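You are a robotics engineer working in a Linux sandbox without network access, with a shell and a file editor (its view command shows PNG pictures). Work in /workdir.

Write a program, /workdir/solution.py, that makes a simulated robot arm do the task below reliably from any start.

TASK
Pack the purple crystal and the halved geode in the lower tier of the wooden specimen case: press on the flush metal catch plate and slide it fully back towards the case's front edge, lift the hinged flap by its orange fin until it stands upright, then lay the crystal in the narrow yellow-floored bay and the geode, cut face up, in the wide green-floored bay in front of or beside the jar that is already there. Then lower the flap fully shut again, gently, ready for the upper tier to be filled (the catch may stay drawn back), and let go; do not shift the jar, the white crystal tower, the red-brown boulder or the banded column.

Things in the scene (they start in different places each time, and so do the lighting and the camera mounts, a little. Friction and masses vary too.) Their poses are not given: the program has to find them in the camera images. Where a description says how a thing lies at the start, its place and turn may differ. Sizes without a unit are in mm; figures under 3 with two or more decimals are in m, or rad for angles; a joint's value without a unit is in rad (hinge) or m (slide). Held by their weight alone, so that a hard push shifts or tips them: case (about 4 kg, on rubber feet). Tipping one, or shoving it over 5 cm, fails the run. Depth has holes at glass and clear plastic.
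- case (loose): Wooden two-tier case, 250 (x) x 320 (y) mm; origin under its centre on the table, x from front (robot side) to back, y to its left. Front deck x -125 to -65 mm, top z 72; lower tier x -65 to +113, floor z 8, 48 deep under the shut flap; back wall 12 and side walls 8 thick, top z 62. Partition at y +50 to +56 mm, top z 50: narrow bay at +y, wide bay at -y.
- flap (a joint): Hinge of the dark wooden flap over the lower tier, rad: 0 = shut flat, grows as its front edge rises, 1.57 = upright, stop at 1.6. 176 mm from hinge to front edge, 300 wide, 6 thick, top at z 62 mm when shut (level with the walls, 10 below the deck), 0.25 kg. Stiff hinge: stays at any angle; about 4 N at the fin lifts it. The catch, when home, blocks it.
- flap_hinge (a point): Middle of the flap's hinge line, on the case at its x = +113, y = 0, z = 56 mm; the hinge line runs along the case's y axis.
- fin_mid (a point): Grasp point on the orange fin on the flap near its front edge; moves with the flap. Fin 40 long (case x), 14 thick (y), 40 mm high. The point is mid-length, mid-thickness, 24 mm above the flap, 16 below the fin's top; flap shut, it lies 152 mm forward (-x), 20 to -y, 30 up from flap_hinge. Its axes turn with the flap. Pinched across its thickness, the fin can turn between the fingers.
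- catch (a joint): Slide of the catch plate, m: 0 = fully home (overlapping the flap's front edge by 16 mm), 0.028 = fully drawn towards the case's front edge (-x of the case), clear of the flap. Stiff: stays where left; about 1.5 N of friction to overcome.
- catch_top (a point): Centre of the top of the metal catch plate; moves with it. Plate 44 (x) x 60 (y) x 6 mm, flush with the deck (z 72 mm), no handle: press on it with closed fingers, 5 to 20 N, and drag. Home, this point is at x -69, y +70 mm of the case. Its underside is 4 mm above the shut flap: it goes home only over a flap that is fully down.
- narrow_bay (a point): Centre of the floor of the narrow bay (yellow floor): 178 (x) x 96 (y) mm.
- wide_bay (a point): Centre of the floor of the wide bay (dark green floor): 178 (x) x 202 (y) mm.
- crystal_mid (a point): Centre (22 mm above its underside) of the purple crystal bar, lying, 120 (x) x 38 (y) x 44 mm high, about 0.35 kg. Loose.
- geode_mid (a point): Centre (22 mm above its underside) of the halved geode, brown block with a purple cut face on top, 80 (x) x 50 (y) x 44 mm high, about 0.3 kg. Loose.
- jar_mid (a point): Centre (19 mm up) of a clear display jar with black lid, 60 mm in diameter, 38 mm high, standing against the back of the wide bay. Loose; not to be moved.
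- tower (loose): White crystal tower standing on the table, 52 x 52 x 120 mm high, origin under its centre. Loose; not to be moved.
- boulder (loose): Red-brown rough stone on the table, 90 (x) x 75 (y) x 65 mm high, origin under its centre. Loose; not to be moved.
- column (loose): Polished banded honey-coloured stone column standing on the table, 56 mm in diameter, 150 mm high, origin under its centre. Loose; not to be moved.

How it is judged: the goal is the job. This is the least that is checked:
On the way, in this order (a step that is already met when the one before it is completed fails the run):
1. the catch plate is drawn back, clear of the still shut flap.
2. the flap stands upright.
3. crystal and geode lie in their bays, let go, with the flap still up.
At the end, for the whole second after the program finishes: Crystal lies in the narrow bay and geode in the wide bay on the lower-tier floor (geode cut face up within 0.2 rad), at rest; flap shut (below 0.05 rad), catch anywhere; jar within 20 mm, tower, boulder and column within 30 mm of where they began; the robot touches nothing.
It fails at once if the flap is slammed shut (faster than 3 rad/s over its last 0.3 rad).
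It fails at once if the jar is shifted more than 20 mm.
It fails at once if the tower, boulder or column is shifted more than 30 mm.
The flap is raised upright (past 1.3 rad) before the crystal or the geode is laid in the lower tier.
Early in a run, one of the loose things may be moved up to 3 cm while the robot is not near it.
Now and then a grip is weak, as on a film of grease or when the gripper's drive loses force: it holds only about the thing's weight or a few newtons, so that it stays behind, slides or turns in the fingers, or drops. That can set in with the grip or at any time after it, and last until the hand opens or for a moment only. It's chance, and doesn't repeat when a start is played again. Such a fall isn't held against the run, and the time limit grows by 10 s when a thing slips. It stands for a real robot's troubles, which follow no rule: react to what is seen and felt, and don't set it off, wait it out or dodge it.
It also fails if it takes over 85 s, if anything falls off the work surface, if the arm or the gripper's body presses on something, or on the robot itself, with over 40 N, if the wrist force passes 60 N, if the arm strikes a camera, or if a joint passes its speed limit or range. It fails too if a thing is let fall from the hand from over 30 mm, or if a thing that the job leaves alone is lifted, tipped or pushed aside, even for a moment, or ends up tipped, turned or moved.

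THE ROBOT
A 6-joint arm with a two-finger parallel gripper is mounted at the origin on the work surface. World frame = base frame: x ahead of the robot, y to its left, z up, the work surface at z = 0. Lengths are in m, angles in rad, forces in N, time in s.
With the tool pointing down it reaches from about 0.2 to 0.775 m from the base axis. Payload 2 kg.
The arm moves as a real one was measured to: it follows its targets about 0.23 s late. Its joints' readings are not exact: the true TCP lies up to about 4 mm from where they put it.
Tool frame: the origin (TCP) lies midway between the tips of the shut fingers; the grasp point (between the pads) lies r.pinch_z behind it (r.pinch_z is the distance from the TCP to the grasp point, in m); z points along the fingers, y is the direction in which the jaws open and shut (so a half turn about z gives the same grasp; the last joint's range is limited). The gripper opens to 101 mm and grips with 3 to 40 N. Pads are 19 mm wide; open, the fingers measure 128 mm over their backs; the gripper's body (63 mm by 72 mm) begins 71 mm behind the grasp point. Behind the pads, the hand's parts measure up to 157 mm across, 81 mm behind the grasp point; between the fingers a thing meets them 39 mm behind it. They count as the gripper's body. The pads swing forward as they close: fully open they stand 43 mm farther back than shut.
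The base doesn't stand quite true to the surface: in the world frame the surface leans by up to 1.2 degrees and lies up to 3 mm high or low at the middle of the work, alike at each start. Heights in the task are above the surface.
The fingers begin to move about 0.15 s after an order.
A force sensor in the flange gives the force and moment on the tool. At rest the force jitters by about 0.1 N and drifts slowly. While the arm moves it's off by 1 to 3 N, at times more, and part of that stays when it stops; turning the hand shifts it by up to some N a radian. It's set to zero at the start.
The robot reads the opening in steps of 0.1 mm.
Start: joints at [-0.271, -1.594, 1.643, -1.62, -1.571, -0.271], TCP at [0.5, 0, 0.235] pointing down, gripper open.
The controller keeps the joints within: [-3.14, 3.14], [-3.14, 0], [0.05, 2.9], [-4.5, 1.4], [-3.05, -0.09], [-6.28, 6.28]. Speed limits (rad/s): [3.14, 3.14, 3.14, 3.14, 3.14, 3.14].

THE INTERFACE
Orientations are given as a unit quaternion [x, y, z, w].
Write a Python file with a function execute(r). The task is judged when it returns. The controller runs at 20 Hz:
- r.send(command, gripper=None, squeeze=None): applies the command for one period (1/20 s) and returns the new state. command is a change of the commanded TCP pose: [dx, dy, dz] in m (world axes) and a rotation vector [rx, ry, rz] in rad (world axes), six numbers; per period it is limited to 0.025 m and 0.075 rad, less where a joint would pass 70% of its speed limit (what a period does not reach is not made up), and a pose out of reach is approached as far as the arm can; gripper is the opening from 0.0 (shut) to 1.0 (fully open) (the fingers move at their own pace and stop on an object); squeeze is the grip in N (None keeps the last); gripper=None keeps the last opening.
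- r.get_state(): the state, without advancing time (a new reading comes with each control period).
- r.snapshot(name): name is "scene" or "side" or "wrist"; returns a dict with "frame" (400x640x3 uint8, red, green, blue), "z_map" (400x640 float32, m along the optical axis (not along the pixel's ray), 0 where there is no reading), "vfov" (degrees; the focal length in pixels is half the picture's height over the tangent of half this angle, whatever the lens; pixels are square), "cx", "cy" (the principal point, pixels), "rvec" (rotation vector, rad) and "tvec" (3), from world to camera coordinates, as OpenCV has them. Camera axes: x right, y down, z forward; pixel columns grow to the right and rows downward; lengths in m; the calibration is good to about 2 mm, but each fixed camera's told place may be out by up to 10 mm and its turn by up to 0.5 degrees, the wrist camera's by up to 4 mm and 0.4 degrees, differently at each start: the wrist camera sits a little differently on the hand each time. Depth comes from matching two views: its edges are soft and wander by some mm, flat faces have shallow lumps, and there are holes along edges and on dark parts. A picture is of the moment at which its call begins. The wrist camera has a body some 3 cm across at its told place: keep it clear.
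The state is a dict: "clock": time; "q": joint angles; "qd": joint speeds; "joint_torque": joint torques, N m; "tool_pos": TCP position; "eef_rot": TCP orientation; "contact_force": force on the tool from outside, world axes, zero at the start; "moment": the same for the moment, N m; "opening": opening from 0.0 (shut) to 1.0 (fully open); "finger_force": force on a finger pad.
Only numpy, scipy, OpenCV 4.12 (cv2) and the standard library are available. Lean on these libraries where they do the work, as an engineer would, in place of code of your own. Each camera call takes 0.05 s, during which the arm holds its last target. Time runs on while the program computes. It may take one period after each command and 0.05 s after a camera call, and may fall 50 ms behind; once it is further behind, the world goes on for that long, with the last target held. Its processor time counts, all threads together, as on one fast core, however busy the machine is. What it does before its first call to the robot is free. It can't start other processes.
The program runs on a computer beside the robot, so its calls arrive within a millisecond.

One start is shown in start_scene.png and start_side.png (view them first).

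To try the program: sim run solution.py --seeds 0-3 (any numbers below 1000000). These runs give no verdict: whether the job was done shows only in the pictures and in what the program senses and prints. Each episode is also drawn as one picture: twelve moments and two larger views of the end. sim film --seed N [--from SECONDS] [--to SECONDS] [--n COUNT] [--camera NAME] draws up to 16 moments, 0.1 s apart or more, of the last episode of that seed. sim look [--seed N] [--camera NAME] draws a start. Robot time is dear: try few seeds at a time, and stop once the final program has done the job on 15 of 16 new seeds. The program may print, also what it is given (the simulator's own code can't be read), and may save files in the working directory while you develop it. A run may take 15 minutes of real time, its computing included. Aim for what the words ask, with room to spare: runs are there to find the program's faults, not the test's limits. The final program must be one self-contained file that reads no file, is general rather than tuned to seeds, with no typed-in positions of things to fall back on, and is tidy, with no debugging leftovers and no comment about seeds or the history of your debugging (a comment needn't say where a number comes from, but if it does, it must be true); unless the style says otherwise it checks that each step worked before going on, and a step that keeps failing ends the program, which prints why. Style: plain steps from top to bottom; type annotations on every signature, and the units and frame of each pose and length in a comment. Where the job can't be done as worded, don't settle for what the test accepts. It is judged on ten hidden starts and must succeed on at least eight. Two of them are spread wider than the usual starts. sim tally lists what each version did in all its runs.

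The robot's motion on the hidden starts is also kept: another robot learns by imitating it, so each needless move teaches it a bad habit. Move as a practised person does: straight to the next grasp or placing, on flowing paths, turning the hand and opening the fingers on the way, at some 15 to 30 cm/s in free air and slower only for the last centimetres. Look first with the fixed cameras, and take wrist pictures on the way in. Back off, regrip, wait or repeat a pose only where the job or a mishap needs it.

View /workdir/start_scene.png

View /workdir/start_side.png

```bash
cd /workdir; ls -la; sim --help; sim run --help; sim look --help; sim film --help; python3 -V; nproc
```

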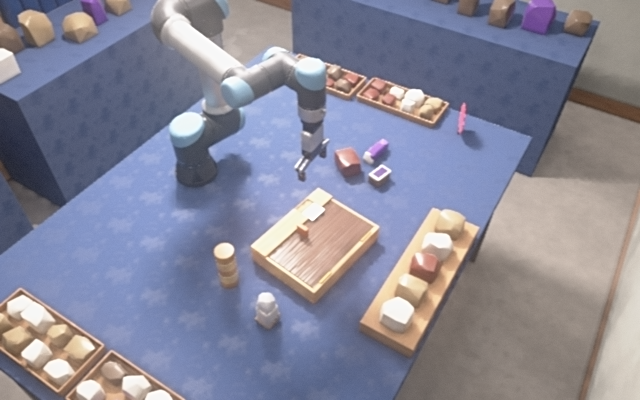

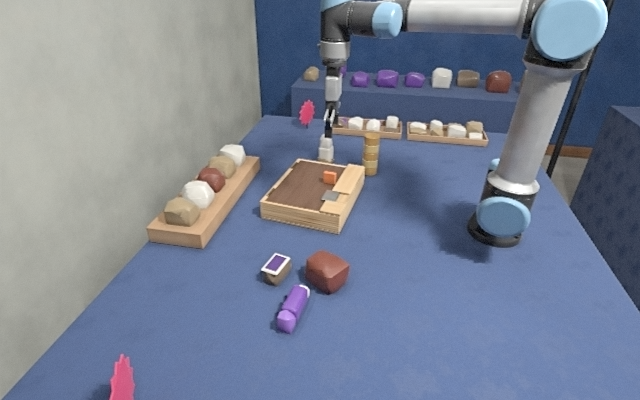

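```text
total 684
drwxr-xr-x  3 agent agent   4096 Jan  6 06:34 .
drwxr-xr-x 23 root  root    4096 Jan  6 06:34 ..
drwxr-xr-x  2 agent agent   4096 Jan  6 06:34 pics
-rw-r--r--  1 agent agent 350509 Jan  1  1970 start_scene.png
-rw-r--r--  1 agent agent 335544 Jan  1  1970 start_side.png
usage: sim [-h] {run,look,film,tally} ...

positional arguments:
  {run,look,film,tally}

options:
  -h, --help            show this help message and exit
usage: sim run [-h] [--seeds SEEDS] [--film] program

positional arguments:
  program

options:
  -h, --help     show this help message and exit
  --seeds SEEDS
  --film
usage: sim look [-h] [--seed SEED] [--camera CAMERA]

options:
  -h, --help       show this help message and exit
  --seed SEED
  --camera CAMERA
usage: sim film [-h] [--seed SEED] [--from START] [--to STOP] [--n N]
                [--camera CAMERA]

options:
  -h, --help       show this help message and exit
  --seed SEED
  --from START
  --to STOP
  --n N
  --camera CAMERA
Python 3.13.15
4
```

```bash
cd /workdir; mkdir -p data; cat > cap.py <<'E'
import pickle, os, time
def execute(r):
    d={n:r.snapshot(n) for n in ("scene","side","wrist")}
    d['state']=r.get_state(); d['pinch']=r.pinch_z
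    k=len(os.listdir('data'))
    pickle.dump(d,open(f'data/s{k}.pkl','wb'))
    print(k,d['state'],r.pinch_z,[a for a in dir(r) if a[0]!='_'])
    for n in ("scene","side","wrist"): print(n,{k:v for k,v in d[n].items() if k not in('frame','z_map')})
E
sim run cap.py --seeds 0-7; ls data pics; sim tally
```

```text
seed 0: ran (1.45 s)
  peaks (forces smoothed over 0.04 s; joint_speed as a share of its limit): {'wrist_N': 0.02, 'joint_speed': 0.0}
  printed:
    1 {'clock': 0.15, 'q': array([-0.271296, -1.5939  ,  1.6434  , -1.6203  , -1.5708  , -0.271296]), 'qd': array([ 0.00063673, -0.0007605 , -0.00134803, -0.00028088,  0.00074789,
           -0.0005281 ]), 'joint_torque': array([ 1.70815944e-01, -2.10473164e+01, -2.25528704e+01, -2.37881882e+00,
           -9.59366388e-03, -3.32283130e-02]), 'tool_pos': array([4.99993342e-01, 1.08253483e-05, 2.34993867e-01]), 'eef_rot': array([ 1.00000000e+00, -3.37364661e-12,  1.27725449e-06,  2.26160095e-06]), 'contact_force': array([-0.03635153,  0.13085307, -0.09738397]), 'moment': array([ 0.0124214 , -0.00435814, -0.00444751]), 'finger_force': 0.0, 'opening': 1.0003174603174603} 0.015 ['Unreachable', 'get_state', 'pinch_z', 'send', 'snapshot']
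    scene {'vfov': 40.98462087038201, 'cx': 322.03171978537216, 'cy': 200.49363648266606, 'rvec': array([ 2.34315681,  0.63637517, -0.25099539]), 'tvec': array([-0.45089455, -0.09895089,  1.93833975])}
    side {'vfov': 54.06690740810574, 'cx': 318.0037641731701, 'cy': 197.32535699335344, 'rvec': array([ 0.23951823, -2.6636641 ,  1.52967985]), 'tvec': array([0.50687487, 0.0968566 , 1.14549069])}
    wrist {'vfov': 50.679163528660254, 'cx': 313.12855524260885, 'cy': 196.9333828016853, 'rvec': array([-2.01660595,  2.01649139,  0.38408096]), 'tvec': array([-0.02012944,  0.39110546,  0.59395441])}
seed 1: ran (1.45 s)
  peaks (forces smoothed over 0.04 s; joint_speed as a share of its limit): {'wrist_N': 0.02, 'joint_speed': 0.0}
  printed:
    2 {'clock': 0.15, 'q': array([-0.271296, -1.5939  ,  1.6434  , -1.6203  , -1.5708  , -0.271296]), 'qd': array([-0.00070491, -0.00101632, -0.00018511, -0.00202853, -0.00095822,
            0.00087972]), 'joint_torque': array([ 3.31487456e-02, -2.11186252e+01, -2.24748593e+01, -2.37486151e+00,
            1.81519757e-02,  6.13209347e-02]), 'tool_pos': array([4.99993342e-01, 1.08253483e-05, 2.34993867e-01]), 'eef_rot': array([ 1.00000000e+00, -3.37364661e-12,  1.27725449e-06,  2.26160095e-06]), 'contact_force': array([ 0.11124165, -0.0107081 ,  0.00863006]), 'moment': array([-0.00283757,  0.00470198, -0.00438351]), 'finger_force': 0.0, 'opening': 1.0003174603174603} 0.015 ['Unreachable', 'get_state', 'pinch_z', 'send', 'snapshot']
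    scene {'vfov': 40.98462087038201, 'cx': 322.03171978537216, 'cy': 200.49363648266606, 'rvec': array([ 2.32094079,  0.63054964, -0.24599579]), 'tvec': array([-0.45917157, -0.10133284,  1.91921737])}
    side {'vfov': 54.06690740810574, 'cx': 318.0037641731701, 'cy': 197.32535699335344, 'rvec': array([ 0.17415447, -2.65812101,  1.51082199]), 'tvec': array([0.50744806, 0.07217282, 1.1677229 ])}
    wrist {'vfov': 50.679163528660254, 'cx': 313.12855524260885, 'cy': 196.9333828016853, 'rvec': array([-2.01660595,  2.01649139,  0.38408096]), 'tvec': array([-0.02013164,  0.39110585,  0.59395197])}
seed 2: ran (1.45 s)
  peaks (forces smoothed over 0.04 s; joint_speed as a share of its limit): {'wrist_N': 0.02, 'joint_speed': 0.0}
  printed:
    3 {'clock': 0.15, 'q': array([-0.271296, -1.5939  ,  1.6434  , -1.6203  , -1.5708  , -0.271296]), 'qd': array([-0.00093326, -0.00039746,  0.00112998, -0.00066591,  0.00147332,
           -0.00041646]), 'joint_torque': array([ 4.33988785e-02, -2.11697414e+01, -2.25236477e+01, -2.42668889e+00,
           -1.78551898e-02, -6.90046740e-02]), 'tool_pos': array([4.99993342e-01, 1.08253483e-05, 2.34993867e-01]), 'eef_rot': array([ 1.00000000e+00, -3.37364661e-12,  1.27725449e-06,  2.26160095e-06]), 'contact_force': array([-0.10021443,  0.02721458,  0.0559114 ]), 'moment': array([ 0.00254202,  0.00280908, -0.00726258]), 'finger_force': 0.0, 'opening': 1.0003174603174603} 0.015 ['Unreachable', 'get_state', 'pinch_z', 'send', 'snapshot']
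    scene {'vfov': 40.98462087038201, 'cx': 322.03171978537216, 'cy': 200.49363648266606, 'rvec': array([ 2.3513612 ,  0.62370059, -0.26534037]), 'tvec': array([-0.45899909, -0.11062727,  1.92852461])}
    side {'vfov': 54.06690740810574, 'cx': 318.0037641731701, 'cy': 197.32535699335344, 'rvec': array([ 0.23257307, -2.66049569,  1.49904961]), 'tvec': array([0.52561649, 0.09434503, 1.17603346])}
    wrist {'vfov': 50.679163528660254, 'cx': 313.12855524260885, 'cy': 196.9333828016853, 'rvec': array([-2.01660595,  2.01649139,  0.38408096]), 'tvec': array([-0.02013812,  0.3911096 ,  0.59395195])}
seed 3: ran (1.45 s)
  peaks (forces smoothed over 0.04 s; joint_speed as a share of its limit): {'wrist_N': 0.02, 'joint_speed': 0.0}
  printed:
    0 {'clock': 0.15, 'q': array([-0.271296, -1.5939  ,  1.6434  , -1.6203  , -1.5708  , -0.271308]), 'qd': array([-0.00084882,  0.00080891,  0.00076841, -0.00051225,  0.00204459,
           -0.00108168]), 'joint_torque': array([ 4.21684637e-02, -2.11370366e+01, -2.25107741e+01, -2.45362073e+00,
            1.19982274e-02,  2.19071047e-02]), 'tool_pos': array([4.99993342e-01, 1.08253483e-05, 2.34993867e-01]), 'eef_rot': array([1.00000000e+00, 5.99999663e-06, 1.27724092e-06, 2.26160861e-06]), 'contact_force': array([ 0.04496056, -0.07044951, -0.14982835]), 'moment': array([-0.00332136, -0.01336886,  0.00377437]), 'finger_force': 0.0, 'opening': 1.0003174603174603} 0.015 ['Unreachable', 'get_state', 'pinch_z', 'send', 'snapshot']
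    scene {'vfov': 40.98462087038201, 'cx': 322.03171978537216, 'cy': 200.49363648266606, 'rvec': array([ 2.34775126,  0.64405996, -0.25674362]), 'tvec': array([-0.45036407, -0.13244454,  1.93770893])}
    side {'vfov': 54.06690740810574, 'cx': 318.0037641731701, 'cy': 197.32535699335344, 'rvec': array([ 0.2187255 , -2.63248701,  1.5682073 ]), 'tvec': array([0.49197437, 0.11488805, 1.17001899])}
    wrist {'vfov': 50.679163528660254, 'cx': 313.12855524260885, 'cy': 196.9333828016853, 'rvec': array([-2.01660595,  2.01649139,  0.38408096]), 'tvec': array([-0.02013219,  0.39110648,  0.59395286])}
seed 4: ran (1.45 s)
  peaks (forces smoothed over 0.04 s; joint_speed as a share of its limit): {'wrist_N': 0.02, 'joint_speed': 0.0}
  printed:
    4 {'clock': 0.15, 'q': array([-0.271296, -1.5939  ,  1.6434  , -1.6203  , -1.5708  , -0.271296]), 'qd': array([ 0.00189947,  0.00016333,  0.0022163 , -0.00145383,  0.00112489,
            0.00042799]), 'joint_torque': array([ 1.13106412e-01, -2.11027587e+01, -2.24667609e+01, -2.36006929e+00,
            1.32337808e-02,  2.42745282e-02]), 'tool_pos': array([4.99993342e-01, 1.08253483e-05, 2.34993867e-01]), 'eef_rot': array([ 1.00000000e+00, -3.37364661e-12,  1.27725449e-06,  2.26160095e-06]), 'contact_force': array([ 0.11290061, -0.04670596,  0.18474918]), 'moment': array([0.00487904, 0.00016119, 0.00441092]), 'finger_force': 0.0, 'opening': 1.0003174603174603} 0.015 ['Unreachable', 'get_state', 'pinch_z', 'send', 'snapshot']
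    scene {'vfov': 40.98462087038201, 'cx': 322.03171978537216, 'cy': 200.49363648266606, 'rvec': array([ 2.33116542,  0.64640648, -0.27360157]), 'tvec': array([-0.43883317, -0.0820146 ,  1.93205438])}
    side {'vfov': 54.06690740810574, 'cx': 318.0037641731701, 'cy': 197.32535699335344, 'rvec': array([ 0.17240343, -2.69356836,  1.51065008]), 'tvec': array([0.48623305, 0.0913607 , 1.16412817])}
    wrist {'vfov': 50.679163528660254, 'cx': 313.12855524260885, 'cy': 196.9333828016853, 'rvec': array([-2.01660595,  2.01649139,  0.38408096]), 'tvec': array([-0.02013033,  0.39110488,  0.59395136])}
seed 5: ran (1.45 s)
  peaks (forces smoothed over 0.04 s; joint_speed as a share of its limit): {'wrist_N': 0.02, 'joint_speed': 0.0}
  printed:
    6 {'clock': 0.15, 'q': array([-0.271296, -1.5939  ,  1.6434  , -1.6203  , -1.5708  , -0.271308]), 'qd': array([ 7.59773457e-04, -5.28808858e-04,  2.82804559e-05,  9.96709552e-04,
            2.25358976e-03, -5.94187017e-04]), 'joint_torque': array([ 8.16324188e-02, -2.11374190e+01, -2.25012164e+01, -2.42319285e+00,
           -2.71314026e-02,  7.76748739e-03]), 'tool_pos': array([4.99993342e-01, 1.08253483e-05, 2.34993867e-01]), 'eef_rot': array([1.00000000e+00, 5.99999663e-06, 1.27724092e-06, 2.26160861e-06]), 'contact_force': array([-0.20417814, -0.21245494,  0.12609453]), 'moment': array([-0.0072222 , -0.00576182, -0.00380253]), 'finger_force': 0.0, 'opening': 1.0003174603174603} 0.015 ['Unreachable', 'get_state', 'pinch_z', 'send', 'snapshot']
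    scene {'vfov': 40.98462087038201, 'cx': 322.03171978537216, 'cy': 200.49363648266606, 'rvec': array([ 2.33552361,  0.64939168, -0.24247358]), 'tvec': array([-0.45697458, -0.11936048,  1.93399635])}
    side {'vfov': 54.06690740810574, 'cx': 318.0037641731701, 'cy': 197.32535699335344, 'rvec': array([ 0.18144159, -2.63705946,  1.52164724]), 'tvec': array([0.5033516 , 0.09488254, 1.16333038])}
    wrist {'vfov': 50.679163528660254, 'cx': 313.12855524260885, 'cy': 196.9333828016853, 'rvec': array([-2.01660595,  2.01649139,  0.38408096]), 'tvec': array([-0.02013687,  0.39110939,  0.59395339])}
seed 6: ran (1.45 s)
  peaks (forces smoothed over 0.04 s; joint_speed as a share of its limit): {'wrist_N': 0.02, 'joint_speed': 0.0}
  printed:
    5 {'clock': 0.15, 'q': array([-0.271296, -1.5939  ,  1.6434  , -1.6203  , -1.5708  , -0.271296]), 'qd': array([-0.00086811,  0.00102765, -0.00124714,  0.0002273 , -0.00035223,
           -0.0001187 ]), 'joint_torque': array([ 9.99543220e-02, -2.11988392e+01, -2.25041707e+01, -2.39480830e+00,
           -1.88019115e-02, -9.80953992e-03]), 'tool_pos': array([4.99993342e-01, 1.08253483e-05, 2.34993867e-01]), 'eef_rot': array([ 1.00000000e+00, -3.37364661e-12,  1.27725449e-06,  2.26160095e-06]), 'contact_force': array([ 0.12118686,  0.04228492, -0.18723823]), 'moment': array([-0.00749428, -0.00243888,  0.00212521]), 'finger_force': 0.0, 'opening': 1.0003174603174603} 0.015 ['Unreachable', 'get_state', 'pinch_z', 'send', 'snapshot']
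    scene {'vfov': 40.98462087038201, 'cx': 322.03171978537216, 'cy': 200.49363648266606, 'rvec': array([ 2.3373105 ,  0.63995444, -0.24692638]), 'tvec': array([-0.45606011, -0.10120526,  1.93397331])}
    side {'vfov': 54.06690740810574, 'cx': 318.0037641731701, 'cy': 197.32535699335344, 'rvec': array([ 0.21177453, -2.66036253,  1.55408343]), 'tvec': array([0.48818601, 0.12011286, 1.16412674])}
    wrist {'vfov': 50.679163528660254, 'cx': 313.12855524260885, 'cy': 196.9333828016853, 'rvec': array([-2.01660595,  2.01649139,  0.38408096]), 'tvec': array([-0.0201315 ,  0.39110576,  0.59395195])}
seed 7: ran (1.45 s)
  peaks (forces smoothed over 0.04 s; joint_speed as a share of its limit): {'wrist_N': 0.02, 'joint_speed': 0.0}
  printed:
    7 {'clock': 0.15, 'q': array([-0.271296, -1.5939  ,  1.6434  , -1.6203  , -1.5708  , -0.271296]), 'qd': array([ 2.05802654e-03,  7.02366746e-04,  3.98779563e-04, -4.29679315e-04,
           -7.03999216e-05,  9.23984360e-04]), 'joint_torque': array([ 8.03392074e-02, -2.11769319e+01, -2.24913155e+01, -2.38526084e+00,
            4.91925576e-03, -6.11224980e-02]), 'tool_pos': array([4.99993342e-01, 1.08253483e-05, 2.34993867e-01]), 'eef_rot': array([ 1.00000000e+00, -3.37364661e-12,  1.27725449e-06,  2.26160095e-06]), 'contact_force': array([-0.0946808 , -0.0804979 , -0.25543251]), 'moment': array([ 0.00292605, -0.00379325,  0.01881267]), 'finger_force': 0.0, 'opening': 1.0003174603174603} 0.015 ['Unreachable', 'get_state', 'pinch_z', 'send', 'snapshot']
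    scene {'vfov': 40.98462087038201, 'cx': 322.03171978537216, 'cy': 200.49363648266606, 'rvec': array([ 2.34859682,  0.58142315, -0.26296644]), 'tvec': array([-0.45805   , -0.09511514,  1.9106369 ])}
    side {'vfov': 54.06690740810574, 'cx': 318.0037641731701, 'cy': 197.32535699335344, 'rvec': array([ 0.18115673, -2.66732168,  1.47535899]), 'tvec': array([0.49918331, 0.05893267, 1.15702958])}
    wrist {'vfov': 50.679163528660254, 'cx': 313.12855524260885, 'cy': 196.9333828016853, 'rvec': array([-2.01660595,  2.01649139,  0.38408096]), 'tvec': array([-0.02013154,  0.39110439,  0.59394803])}
8 run
data:
s0.pkl
s1.pkl
s2.pkl
s3.pkl
s4.pkl
s5.pkl
s6.pkl
s7.pkl

pics:
version 1, cap.py: 8 runs, on seeds 0-7; peak wrist force 0 N, highest fall 0 mm, largest shift of a thing to be left alone 0 mm
The program as it stands hasn't run.
```

```bash
cd /workdir; cat > v.py <<'E'
import pickle,cv2,numpy as np
for n in ("scene","side","wrist"):
    ims=[pickle.load(open(f'data/s{k}.pkl','rb'))[n]['frame'][...,::-1] for k in range(8)]
    cv2.imwrite(f'pics/all_{n}.png',np.vstack([np.hstack(ims[i:i+2]) for i in range(0,8,2)]))
d=pickle.load(open('data/s1.pkl','rb'))
for n in ("scene","side","wrist"):
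    s=d[n];R=cv2.Rodrigues(s['rvec'])[0];print(n,-R.T@s['tvec'],R)
E
python3 v.py
```

View /workdir/pics/all_scene.png

View /workdir/pics/all_side.png

View /workdir/pics/all_wrist.png

```text
scene [ 1.08890966 -0.94265495  1.37692976] [[ 0.86141977  0.50785721 -0.00608575]
 [ 0.37527545 -0.64451926 -0.66615558]
 [-0.3422343   0.57155576 -0.74578797]]
side [0.36157442 1.01243114 0.65015335] [[-0.98608695 -0.16437779  0.0247482 ]
 [-0.10422044  0.49536707 -0.86240916]
 [ 0.12950146 -0.85298969 -0.50560653]]
wrist [ 0.58166331 -0.02059865  0.40913813] [[-1.26803146e-04 -9.99999525e-01 -9.66534576e-04]
 [-9.30337424e-01 -2.36463020e-04  3.66704542e-01]
 [-3.66704596e-01  9.45702578e-04 -9.30336952e-01]]
```

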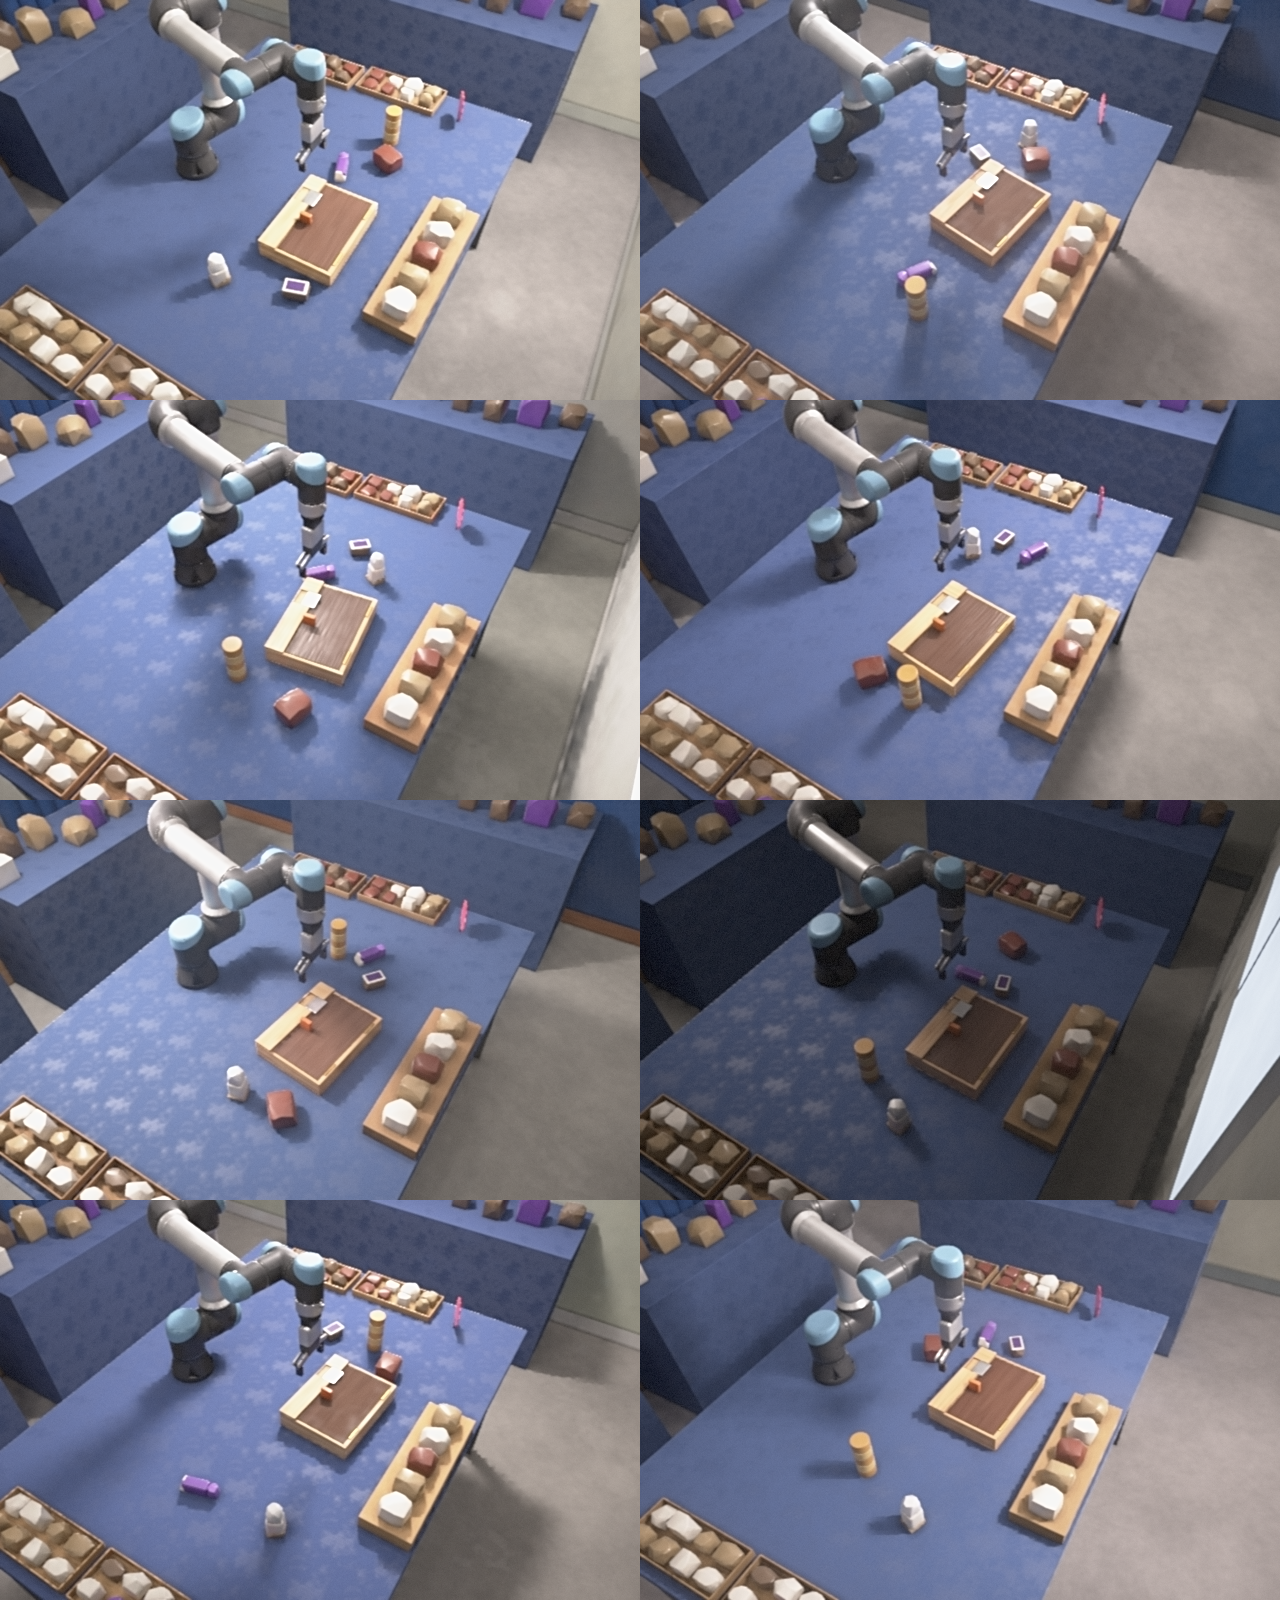

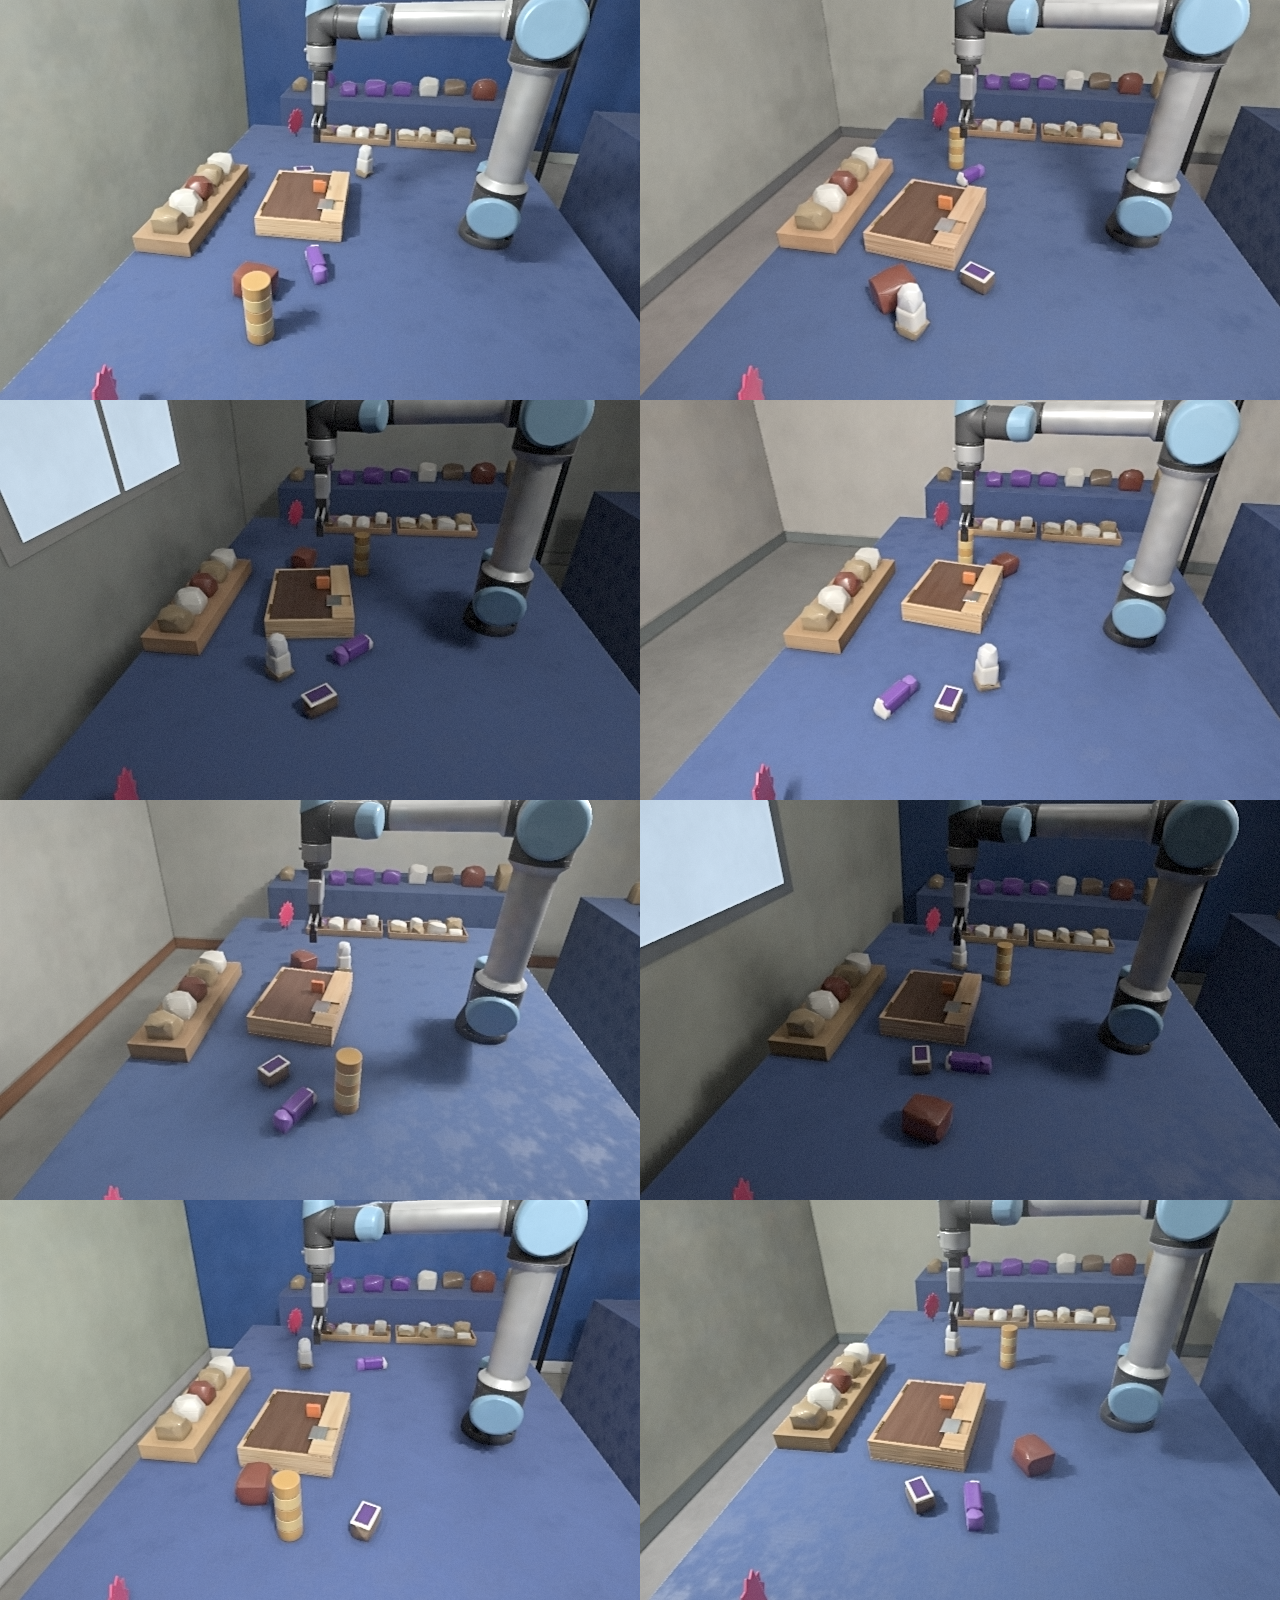

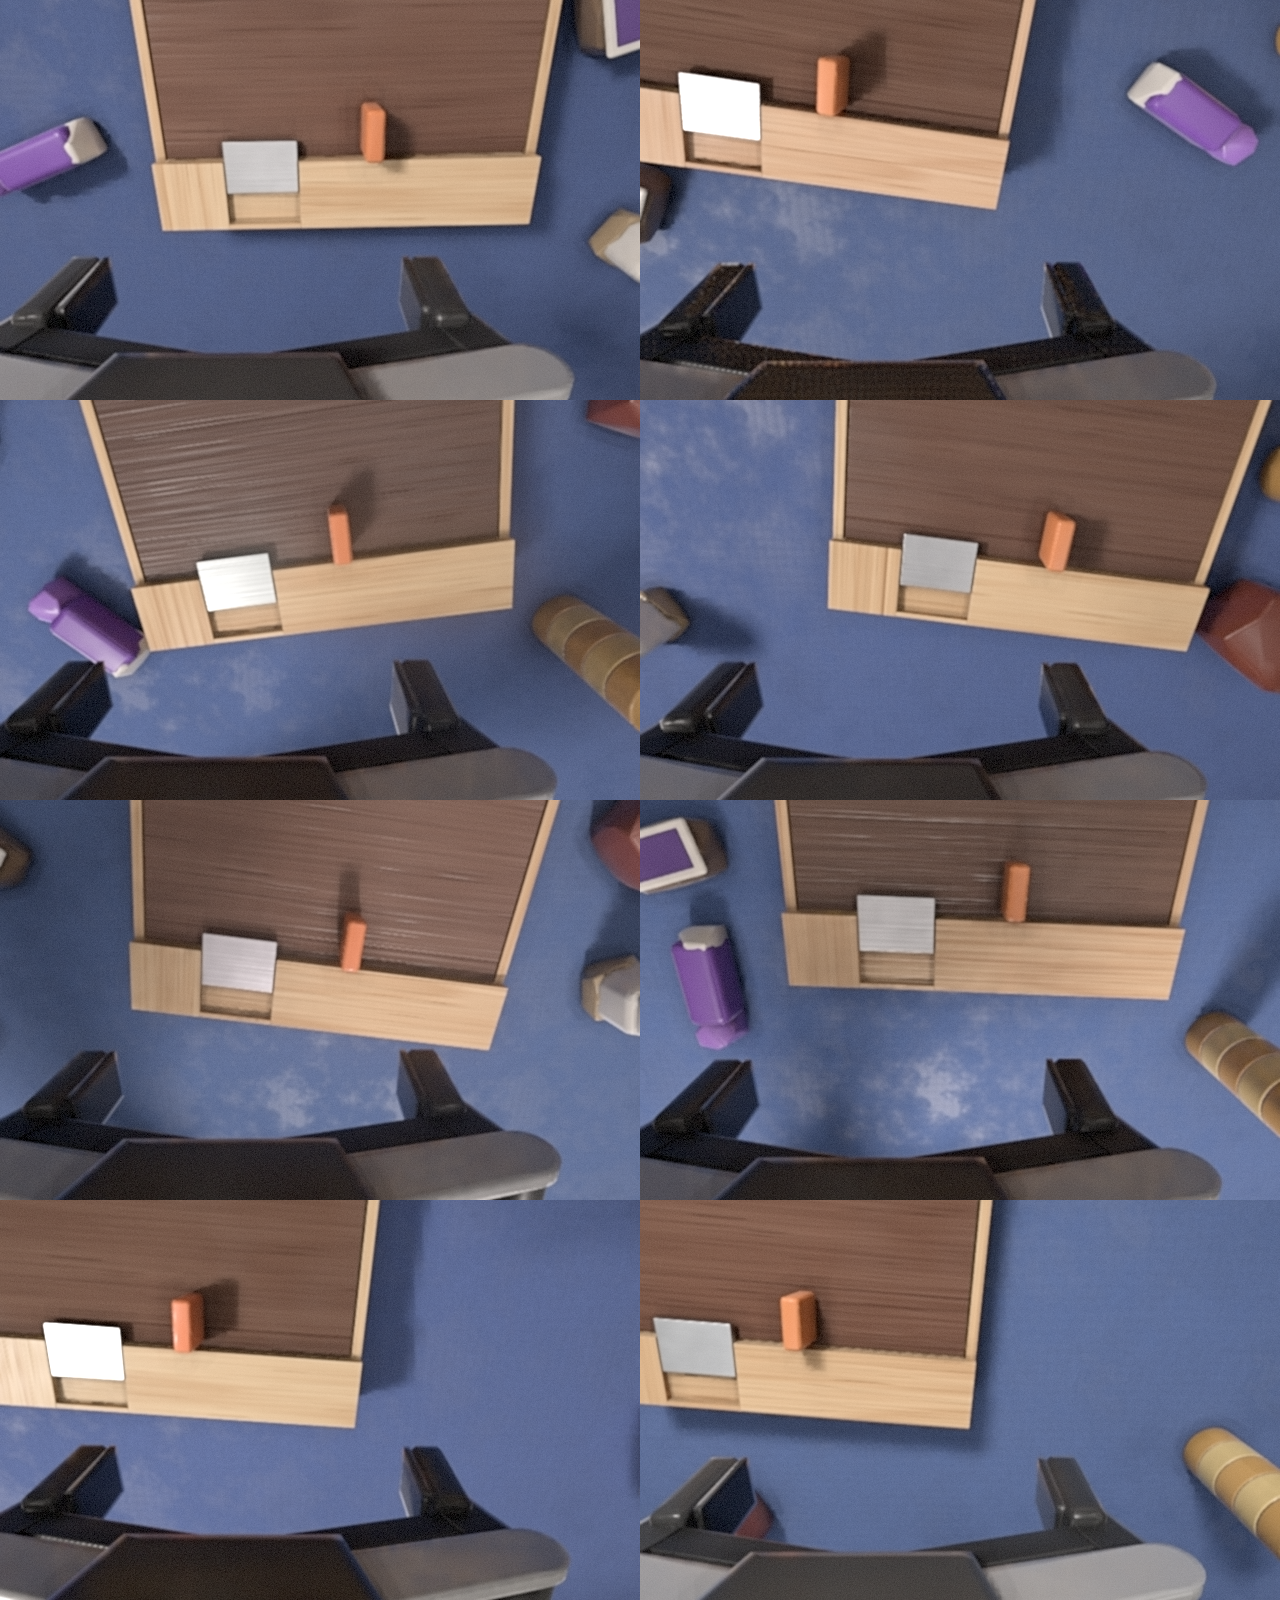

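```bash
cd /workdir; cat > u.py <<'E'
import pickle,cv2,numpy as np
def cloud(s):
    z=s['z_map'];h,w=z.shape;f=h/2/np.tan(np.radians(s['vfov'])/2)
    u,v=np.meshgrid(np.arange(w),np.arange(h))
    P=np.stack([(u-s['cx'])/f*z,(v-s['cy'])/f*z,z],-1)
    R=cv2.Rodrigues(s['rvec'])[0]
    return (P-s['tvec'])@R, z>0
def top(s,x0=0.1,x1=0.95,y0=-.65,y1=.65,res=.002,rad=1,zmax=.18):
    P,ok=cloud(s);ok&=P[...,2]<zmax;p=P[ok];c=s['frame'][ok][:,::-1]
    H,W=int((x1-x0)/res),int((y1-y0)/res)
    o=np.argsort(p[:,2]);p=p[o];c=c[o]
    im=np.zeros((H,W,3),np.uint8);hm=im.copy()
    hc=cv2.applyColorMap(np.clip((p[:,2]+.015)/.135*255,0,255).astype(np.uint8)[:,None],cv2.COLORMAP_TURBO)[:,0]
    for a in range(rad+1):
      for b in range(rad+1):
        i=((x1-p[:,0])/res).astype(int)+a;j=((y1-p[:,1])/res).astype(int)+b
        m=(i>=0)&(i<H)&(j>=0)&(j<W);im[i[m],j[m]]=c[m];hm[i[m],j[m]]=hc[m]
    return np.hstack([im,hm])
def load(k): return pickle.load(open(f'data/s{k}.pkl','rb'))
E
python3 -c "
from u import *
for k in (2,5):
  d=load(k);cv2.imwrite(f'pics/t{k}.png',np.vstack([top(d['scene']),top(d['side']),top(d['wrist'],.3,.725,-.325,.325,.001)]))
"
```

View /workdir/pics/t2.png

View /workdir/pics/t5.png

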